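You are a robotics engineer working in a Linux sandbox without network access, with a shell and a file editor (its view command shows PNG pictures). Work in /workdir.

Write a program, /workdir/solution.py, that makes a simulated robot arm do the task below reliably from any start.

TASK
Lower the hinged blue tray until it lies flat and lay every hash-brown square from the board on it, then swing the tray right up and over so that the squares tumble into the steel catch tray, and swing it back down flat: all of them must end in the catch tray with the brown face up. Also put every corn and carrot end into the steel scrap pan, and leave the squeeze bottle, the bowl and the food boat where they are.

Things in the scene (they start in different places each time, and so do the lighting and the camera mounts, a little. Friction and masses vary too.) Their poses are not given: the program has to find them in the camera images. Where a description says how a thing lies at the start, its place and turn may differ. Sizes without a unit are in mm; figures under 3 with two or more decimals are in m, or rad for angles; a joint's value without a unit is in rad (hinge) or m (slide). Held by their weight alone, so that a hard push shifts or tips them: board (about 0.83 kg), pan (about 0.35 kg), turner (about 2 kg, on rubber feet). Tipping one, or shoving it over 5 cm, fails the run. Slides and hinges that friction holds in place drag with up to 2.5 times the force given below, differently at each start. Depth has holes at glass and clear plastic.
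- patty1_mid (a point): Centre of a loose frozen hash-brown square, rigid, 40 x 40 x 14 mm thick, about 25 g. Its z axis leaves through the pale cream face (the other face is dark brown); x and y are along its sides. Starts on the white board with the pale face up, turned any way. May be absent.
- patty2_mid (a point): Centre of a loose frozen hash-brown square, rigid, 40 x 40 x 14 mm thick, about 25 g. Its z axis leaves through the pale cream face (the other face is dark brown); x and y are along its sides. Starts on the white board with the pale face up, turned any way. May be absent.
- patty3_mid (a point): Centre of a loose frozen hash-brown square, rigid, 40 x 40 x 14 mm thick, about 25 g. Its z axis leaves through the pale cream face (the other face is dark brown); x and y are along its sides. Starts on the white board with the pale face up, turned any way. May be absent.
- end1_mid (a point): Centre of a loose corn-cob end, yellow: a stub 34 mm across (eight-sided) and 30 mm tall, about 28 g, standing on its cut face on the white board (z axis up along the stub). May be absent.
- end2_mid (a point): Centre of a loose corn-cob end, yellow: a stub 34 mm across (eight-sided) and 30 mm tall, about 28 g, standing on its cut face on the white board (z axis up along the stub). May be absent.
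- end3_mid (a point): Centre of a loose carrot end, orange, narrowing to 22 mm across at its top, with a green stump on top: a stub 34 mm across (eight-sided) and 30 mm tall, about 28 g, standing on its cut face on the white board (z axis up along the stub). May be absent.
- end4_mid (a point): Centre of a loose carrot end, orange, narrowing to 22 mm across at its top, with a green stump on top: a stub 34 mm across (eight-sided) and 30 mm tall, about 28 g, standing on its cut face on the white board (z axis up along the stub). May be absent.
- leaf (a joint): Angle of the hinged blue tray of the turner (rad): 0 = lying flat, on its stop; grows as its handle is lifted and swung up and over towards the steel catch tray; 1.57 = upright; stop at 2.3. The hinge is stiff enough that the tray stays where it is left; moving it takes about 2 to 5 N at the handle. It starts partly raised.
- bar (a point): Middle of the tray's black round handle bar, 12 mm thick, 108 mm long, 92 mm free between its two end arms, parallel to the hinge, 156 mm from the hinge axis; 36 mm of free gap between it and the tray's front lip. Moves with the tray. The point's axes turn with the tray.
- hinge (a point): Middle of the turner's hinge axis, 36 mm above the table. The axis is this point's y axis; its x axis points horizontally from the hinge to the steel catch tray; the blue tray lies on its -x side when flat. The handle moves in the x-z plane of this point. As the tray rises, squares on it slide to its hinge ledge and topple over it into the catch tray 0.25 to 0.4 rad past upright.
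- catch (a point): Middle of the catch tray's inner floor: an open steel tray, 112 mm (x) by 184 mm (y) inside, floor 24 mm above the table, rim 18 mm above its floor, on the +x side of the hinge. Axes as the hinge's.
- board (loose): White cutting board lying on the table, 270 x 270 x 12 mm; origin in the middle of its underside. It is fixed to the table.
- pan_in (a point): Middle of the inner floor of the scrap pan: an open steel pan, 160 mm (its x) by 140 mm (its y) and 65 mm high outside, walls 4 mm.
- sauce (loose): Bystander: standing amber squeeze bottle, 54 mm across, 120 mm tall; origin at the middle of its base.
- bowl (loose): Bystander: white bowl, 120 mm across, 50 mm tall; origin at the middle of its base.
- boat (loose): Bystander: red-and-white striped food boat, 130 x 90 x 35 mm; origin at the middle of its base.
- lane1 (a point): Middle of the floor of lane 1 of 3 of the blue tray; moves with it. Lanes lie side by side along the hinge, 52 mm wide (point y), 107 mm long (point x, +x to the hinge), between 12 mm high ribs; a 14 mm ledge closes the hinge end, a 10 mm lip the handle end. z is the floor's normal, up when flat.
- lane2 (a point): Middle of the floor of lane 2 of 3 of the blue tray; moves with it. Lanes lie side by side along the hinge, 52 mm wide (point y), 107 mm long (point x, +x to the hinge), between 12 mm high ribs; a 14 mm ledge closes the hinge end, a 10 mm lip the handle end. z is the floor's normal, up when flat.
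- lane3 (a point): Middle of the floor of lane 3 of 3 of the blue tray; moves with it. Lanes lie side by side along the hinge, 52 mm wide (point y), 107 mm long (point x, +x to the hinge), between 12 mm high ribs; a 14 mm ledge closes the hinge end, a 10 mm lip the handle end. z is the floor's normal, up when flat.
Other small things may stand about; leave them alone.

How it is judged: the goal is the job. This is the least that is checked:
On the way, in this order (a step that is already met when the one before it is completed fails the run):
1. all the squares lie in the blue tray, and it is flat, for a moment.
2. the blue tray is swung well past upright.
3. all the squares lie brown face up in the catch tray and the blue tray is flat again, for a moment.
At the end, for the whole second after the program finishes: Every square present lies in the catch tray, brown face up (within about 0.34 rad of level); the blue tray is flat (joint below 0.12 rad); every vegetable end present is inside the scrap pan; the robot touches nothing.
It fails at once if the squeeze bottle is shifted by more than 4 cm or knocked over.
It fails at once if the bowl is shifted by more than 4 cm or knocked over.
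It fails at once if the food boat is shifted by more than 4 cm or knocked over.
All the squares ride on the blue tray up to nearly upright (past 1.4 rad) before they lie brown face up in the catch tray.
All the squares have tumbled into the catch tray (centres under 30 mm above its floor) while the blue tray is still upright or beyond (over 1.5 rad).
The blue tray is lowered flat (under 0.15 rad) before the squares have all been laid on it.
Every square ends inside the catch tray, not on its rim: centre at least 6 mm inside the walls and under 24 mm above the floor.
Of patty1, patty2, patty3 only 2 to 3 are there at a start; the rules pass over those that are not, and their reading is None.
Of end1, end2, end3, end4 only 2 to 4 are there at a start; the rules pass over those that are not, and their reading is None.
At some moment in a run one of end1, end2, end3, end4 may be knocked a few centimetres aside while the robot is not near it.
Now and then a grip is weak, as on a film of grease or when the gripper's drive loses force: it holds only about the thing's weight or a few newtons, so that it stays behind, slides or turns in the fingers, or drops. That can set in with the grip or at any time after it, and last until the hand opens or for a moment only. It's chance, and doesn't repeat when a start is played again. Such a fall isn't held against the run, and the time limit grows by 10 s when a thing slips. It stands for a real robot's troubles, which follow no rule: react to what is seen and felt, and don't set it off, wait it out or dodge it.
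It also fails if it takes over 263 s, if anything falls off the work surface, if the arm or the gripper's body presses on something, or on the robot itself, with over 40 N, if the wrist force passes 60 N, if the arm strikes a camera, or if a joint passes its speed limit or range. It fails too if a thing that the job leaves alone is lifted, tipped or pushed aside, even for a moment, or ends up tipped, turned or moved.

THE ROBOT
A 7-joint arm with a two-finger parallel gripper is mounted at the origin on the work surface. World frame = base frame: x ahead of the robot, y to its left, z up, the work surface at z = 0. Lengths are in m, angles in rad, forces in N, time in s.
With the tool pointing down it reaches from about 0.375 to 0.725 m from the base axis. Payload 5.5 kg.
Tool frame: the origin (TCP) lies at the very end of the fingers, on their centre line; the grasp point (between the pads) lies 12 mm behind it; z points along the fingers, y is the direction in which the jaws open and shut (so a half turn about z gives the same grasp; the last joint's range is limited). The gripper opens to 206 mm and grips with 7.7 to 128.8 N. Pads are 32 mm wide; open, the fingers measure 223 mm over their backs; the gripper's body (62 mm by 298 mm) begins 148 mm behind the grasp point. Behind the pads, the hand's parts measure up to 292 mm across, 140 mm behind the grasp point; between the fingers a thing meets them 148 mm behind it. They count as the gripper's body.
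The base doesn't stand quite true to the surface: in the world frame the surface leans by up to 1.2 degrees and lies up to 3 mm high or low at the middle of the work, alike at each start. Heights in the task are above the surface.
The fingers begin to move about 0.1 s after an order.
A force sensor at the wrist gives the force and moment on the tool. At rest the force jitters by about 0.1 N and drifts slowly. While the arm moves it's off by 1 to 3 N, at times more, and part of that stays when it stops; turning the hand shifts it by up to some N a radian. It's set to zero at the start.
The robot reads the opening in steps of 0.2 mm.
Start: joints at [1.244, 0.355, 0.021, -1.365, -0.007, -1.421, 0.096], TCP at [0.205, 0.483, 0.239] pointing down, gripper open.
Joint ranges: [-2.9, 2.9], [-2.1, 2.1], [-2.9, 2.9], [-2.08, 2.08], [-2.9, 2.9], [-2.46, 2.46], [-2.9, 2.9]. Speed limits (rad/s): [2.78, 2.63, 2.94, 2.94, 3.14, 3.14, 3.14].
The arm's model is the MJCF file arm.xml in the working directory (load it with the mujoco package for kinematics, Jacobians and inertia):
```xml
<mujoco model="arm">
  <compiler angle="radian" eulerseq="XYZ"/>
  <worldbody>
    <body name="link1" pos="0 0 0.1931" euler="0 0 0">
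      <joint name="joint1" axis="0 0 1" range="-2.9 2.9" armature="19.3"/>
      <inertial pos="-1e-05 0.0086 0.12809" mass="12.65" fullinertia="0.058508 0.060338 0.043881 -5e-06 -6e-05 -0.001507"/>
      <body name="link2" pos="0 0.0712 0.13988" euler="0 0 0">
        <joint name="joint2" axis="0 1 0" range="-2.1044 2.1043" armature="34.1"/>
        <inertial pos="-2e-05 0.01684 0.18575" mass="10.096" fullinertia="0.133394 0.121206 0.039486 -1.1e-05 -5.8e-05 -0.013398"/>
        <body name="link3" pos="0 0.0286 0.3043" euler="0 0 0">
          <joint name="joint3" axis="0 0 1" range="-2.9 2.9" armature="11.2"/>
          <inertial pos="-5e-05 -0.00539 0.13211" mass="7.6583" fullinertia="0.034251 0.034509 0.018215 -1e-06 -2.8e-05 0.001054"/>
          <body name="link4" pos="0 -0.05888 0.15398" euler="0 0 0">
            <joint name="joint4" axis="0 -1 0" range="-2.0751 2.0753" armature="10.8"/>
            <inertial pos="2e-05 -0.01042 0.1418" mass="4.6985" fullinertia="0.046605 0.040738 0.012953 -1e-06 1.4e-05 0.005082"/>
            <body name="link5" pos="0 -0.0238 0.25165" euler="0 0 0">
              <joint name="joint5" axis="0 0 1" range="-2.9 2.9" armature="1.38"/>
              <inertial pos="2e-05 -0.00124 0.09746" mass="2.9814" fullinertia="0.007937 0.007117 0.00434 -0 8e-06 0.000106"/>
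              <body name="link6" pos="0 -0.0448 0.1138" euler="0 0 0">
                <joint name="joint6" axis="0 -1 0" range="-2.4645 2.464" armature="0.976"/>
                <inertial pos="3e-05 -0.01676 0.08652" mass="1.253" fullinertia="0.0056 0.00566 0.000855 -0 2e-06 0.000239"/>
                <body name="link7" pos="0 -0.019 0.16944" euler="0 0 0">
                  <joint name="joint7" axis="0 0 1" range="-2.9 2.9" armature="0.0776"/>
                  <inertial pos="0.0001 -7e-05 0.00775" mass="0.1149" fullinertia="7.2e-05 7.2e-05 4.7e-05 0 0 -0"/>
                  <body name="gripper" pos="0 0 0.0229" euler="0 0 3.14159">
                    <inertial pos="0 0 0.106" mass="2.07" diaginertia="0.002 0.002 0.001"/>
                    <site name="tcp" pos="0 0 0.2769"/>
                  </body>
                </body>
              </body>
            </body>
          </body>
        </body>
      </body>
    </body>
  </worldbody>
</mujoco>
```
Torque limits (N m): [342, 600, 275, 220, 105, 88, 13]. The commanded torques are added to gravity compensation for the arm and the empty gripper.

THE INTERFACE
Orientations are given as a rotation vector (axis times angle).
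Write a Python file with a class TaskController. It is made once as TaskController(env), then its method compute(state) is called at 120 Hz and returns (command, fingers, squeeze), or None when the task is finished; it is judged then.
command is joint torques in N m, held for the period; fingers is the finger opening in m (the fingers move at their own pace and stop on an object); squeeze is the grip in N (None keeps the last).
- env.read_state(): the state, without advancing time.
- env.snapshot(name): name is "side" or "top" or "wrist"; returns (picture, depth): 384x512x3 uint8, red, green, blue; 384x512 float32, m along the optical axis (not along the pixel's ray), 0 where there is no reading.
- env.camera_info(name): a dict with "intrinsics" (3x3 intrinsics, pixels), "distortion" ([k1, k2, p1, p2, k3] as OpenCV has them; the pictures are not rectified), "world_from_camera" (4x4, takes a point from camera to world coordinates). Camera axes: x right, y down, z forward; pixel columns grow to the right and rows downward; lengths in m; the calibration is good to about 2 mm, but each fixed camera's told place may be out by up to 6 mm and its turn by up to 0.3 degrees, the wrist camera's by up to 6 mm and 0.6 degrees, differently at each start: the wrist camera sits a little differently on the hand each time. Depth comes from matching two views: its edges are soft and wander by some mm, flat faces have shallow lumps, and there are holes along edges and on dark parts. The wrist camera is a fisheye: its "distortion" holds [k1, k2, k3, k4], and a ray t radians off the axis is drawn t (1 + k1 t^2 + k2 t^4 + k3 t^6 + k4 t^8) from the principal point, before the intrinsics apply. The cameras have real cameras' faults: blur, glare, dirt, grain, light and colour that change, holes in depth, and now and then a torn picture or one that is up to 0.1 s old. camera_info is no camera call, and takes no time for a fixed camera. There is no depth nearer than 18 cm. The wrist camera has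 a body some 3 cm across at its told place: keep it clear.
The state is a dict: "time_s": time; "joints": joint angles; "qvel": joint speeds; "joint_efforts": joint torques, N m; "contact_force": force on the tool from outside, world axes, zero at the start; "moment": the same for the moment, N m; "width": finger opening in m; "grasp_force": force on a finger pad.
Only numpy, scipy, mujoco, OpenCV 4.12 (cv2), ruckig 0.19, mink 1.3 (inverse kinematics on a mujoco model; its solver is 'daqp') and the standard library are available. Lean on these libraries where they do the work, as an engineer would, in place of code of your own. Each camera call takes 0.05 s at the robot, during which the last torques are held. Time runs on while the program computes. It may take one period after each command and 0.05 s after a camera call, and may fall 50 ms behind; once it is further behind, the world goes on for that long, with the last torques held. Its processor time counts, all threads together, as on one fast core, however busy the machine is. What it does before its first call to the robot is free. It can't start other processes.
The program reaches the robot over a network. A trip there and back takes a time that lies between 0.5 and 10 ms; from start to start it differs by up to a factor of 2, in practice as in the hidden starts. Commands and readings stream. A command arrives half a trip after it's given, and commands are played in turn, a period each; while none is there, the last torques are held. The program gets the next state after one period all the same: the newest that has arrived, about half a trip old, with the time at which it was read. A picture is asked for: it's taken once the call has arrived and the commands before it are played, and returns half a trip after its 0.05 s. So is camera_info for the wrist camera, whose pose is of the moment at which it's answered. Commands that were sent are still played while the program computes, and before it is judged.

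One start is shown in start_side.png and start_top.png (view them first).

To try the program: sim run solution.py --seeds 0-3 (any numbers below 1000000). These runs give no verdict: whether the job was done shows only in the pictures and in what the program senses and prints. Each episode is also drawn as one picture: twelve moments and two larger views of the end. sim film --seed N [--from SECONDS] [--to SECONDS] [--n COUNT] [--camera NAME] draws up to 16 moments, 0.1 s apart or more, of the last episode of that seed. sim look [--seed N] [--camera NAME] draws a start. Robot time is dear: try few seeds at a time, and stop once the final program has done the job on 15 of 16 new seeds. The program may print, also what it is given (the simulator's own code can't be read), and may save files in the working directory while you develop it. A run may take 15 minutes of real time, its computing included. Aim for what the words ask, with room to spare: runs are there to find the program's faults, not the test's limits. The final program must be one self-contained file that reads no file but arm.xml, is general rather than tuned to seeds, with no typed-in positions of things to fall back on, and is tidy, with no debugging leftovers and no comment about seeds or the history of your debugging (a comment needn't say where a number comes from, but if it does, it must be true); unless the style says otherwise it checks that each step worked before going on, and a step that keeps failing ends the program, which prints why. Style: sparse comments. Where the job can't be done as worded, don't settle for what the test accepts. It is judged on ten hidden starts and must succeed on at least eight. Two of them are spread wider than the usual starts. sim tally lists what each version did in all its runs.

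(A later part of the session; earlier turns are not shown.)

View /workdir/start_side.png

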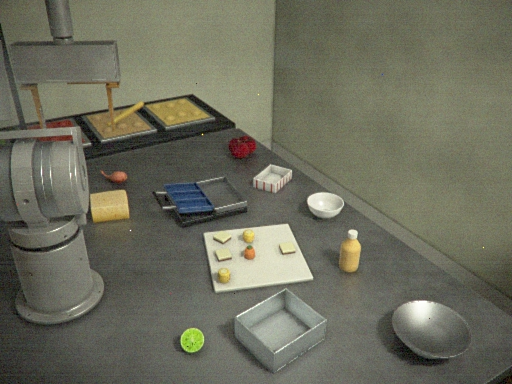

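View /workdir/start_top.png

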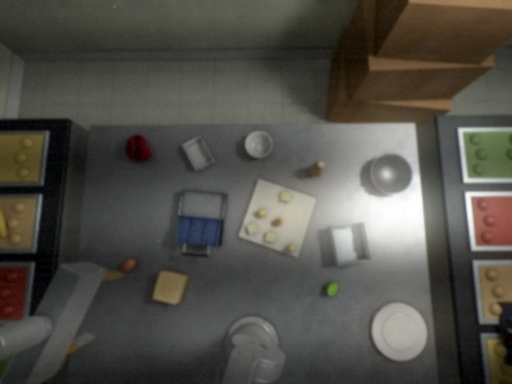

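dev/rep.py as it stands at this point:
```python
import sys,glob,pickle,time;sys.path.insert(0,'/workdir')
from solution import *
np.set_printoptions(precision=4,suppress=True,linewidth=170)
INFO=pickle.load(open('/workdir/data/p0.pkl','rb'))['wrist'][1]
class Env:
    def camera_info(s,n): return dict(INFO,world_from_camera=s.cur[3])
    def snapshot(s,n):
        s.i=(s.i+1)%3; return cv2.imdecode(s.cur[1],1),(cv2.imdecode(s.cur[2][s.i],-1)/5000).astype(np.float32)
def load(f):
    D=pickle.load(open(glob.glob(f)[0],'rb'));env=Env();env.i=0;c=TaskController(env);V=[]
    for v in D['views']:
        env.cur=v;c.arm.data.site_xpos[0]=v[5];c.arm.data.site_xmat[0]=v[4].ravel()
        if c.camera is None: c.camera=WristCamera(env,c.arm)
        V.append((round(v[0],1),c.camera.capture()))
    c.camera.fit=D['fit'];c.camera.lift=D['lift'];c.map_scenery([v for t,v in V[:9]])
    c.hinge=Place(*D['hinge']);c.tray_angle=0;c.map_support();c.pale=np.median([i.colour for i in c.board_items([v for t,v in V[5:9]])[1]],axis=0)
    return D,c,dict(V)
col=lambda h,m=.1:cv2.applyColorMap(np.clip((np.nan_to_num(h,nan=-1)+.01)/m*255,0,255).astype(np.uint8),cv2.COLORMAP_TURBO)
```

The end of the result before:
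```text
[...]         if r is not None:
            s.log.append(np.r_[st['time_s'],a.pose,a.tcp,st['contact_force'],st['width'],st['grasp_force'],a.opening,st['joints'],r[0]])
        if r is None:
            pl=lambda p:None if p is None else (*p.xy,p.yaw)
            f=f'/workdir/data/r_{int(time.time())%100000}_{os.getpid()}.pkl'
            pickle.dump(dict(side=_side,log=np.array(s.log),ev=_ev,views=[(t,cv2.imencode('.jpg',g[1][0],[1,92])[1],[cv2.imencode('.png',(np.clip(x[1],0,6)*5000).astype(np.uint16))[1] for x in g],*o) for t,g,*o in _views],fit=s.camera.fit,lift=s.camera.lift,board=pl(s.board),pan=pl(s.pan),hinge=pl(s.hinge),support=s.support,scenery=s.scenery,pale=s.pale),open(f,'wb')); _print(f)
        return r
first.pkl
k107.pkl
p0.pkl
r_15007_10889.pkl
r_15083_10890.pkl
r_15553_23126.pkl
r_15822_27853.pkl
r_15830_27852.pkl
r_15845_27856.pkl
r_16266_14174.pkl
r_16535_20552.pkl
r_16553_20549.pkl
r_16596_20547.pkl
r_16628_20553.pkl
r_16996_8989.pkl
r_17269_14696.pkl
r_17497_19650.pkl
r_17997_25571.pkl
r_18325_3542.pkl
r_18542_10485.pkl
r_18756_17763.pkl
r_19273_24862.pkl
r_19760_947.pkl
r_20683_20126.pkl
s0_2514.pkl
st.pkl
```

```bash
cd /workdir && cat > dev/k.py <<'E'
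import sys;sys.path.insert(0,'dev')
from rep import *
D,c,V=load('data/k107.pkl')
vs=list(V.values())
c.camera.fit[:]=0;c.camera.calibrate(vs[:5]);c.map_scenery(vs[:5]);c.camera.calibrate(vs[:9],c.landmarks(vs[5:9]+vs[:5]));c.map_scenery(vs[:9]);print(c.camera.fit,D['fit'])
c.hinge=Place(*D['hinge']);c.tray_angle=0;c.map_support()
last=None
for t,v in list(V.items())[11:]:
    its,h=c.see(END,[v])
    for i in its:
        if not c.in_pan(i):
            print(t,i.xy.round(3),round(float(i.top),3),len(i.cells),'free share',(c.scenery[1][cell_of(i.cells)]<0.015).mean().round(2))
            if np.linalg.norm(i.xy-[.68,.03])<.03 and last is None: last=(h,i)
h,i=last
s=np.s_[220:380,340:500]
im=np.hstack([col(h)[s],col(c.scenery[0])[s],col(c.scenery[1])[s]])
cv2.imwrite('m1.png',cv2.resize(im,None,fx=3,fy=3,interpolation=0))
E
OMP_NUM_THREADS=1 python dev/k.py
```

View /workdir/m1.png

```text
[-0.005   0.0038  0.007   0.0002 -0.0006 -0.0175 -0.0022  0.0015] [0. 0. 0. 0. 0. 0. 0. 0.]
37.9 [ 0.545 -0.018] 0.042 238 free share 1.0
37.9 [ 0.642 -0.038] 0.044 140 free share 1.0
50.3 [ 0.631 -0.214] 0.043 158 free share 1.0
62.2 [0.679 0.032] 0.032 172 free share 0.01
66.3 [0.678 0.032] 0.032 165 free share 0.01
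68.8 [0.675 0.03 ] 0.032 122 free share 0.01
70.1 [0.677 0.032] 0.032 162 free share 0.0
71.5 [0.678 0.034] 0.033 163 free share 0.01
72.9 [0.677 0.034] 0.035 143 free share 0.0
74.1 [0.68  0.035] 0.037 89 free share 0.0
148.4 [0.675 0.033] 0.032 114 free share 0.0
149.7 [0.677 0.033] 0.032 159 free share 0.0
151.1 [0.679 0.034] 0.033 177 free share 0.01
152.5 [0.675 0.033] 0.036 165 free share 0.0
```

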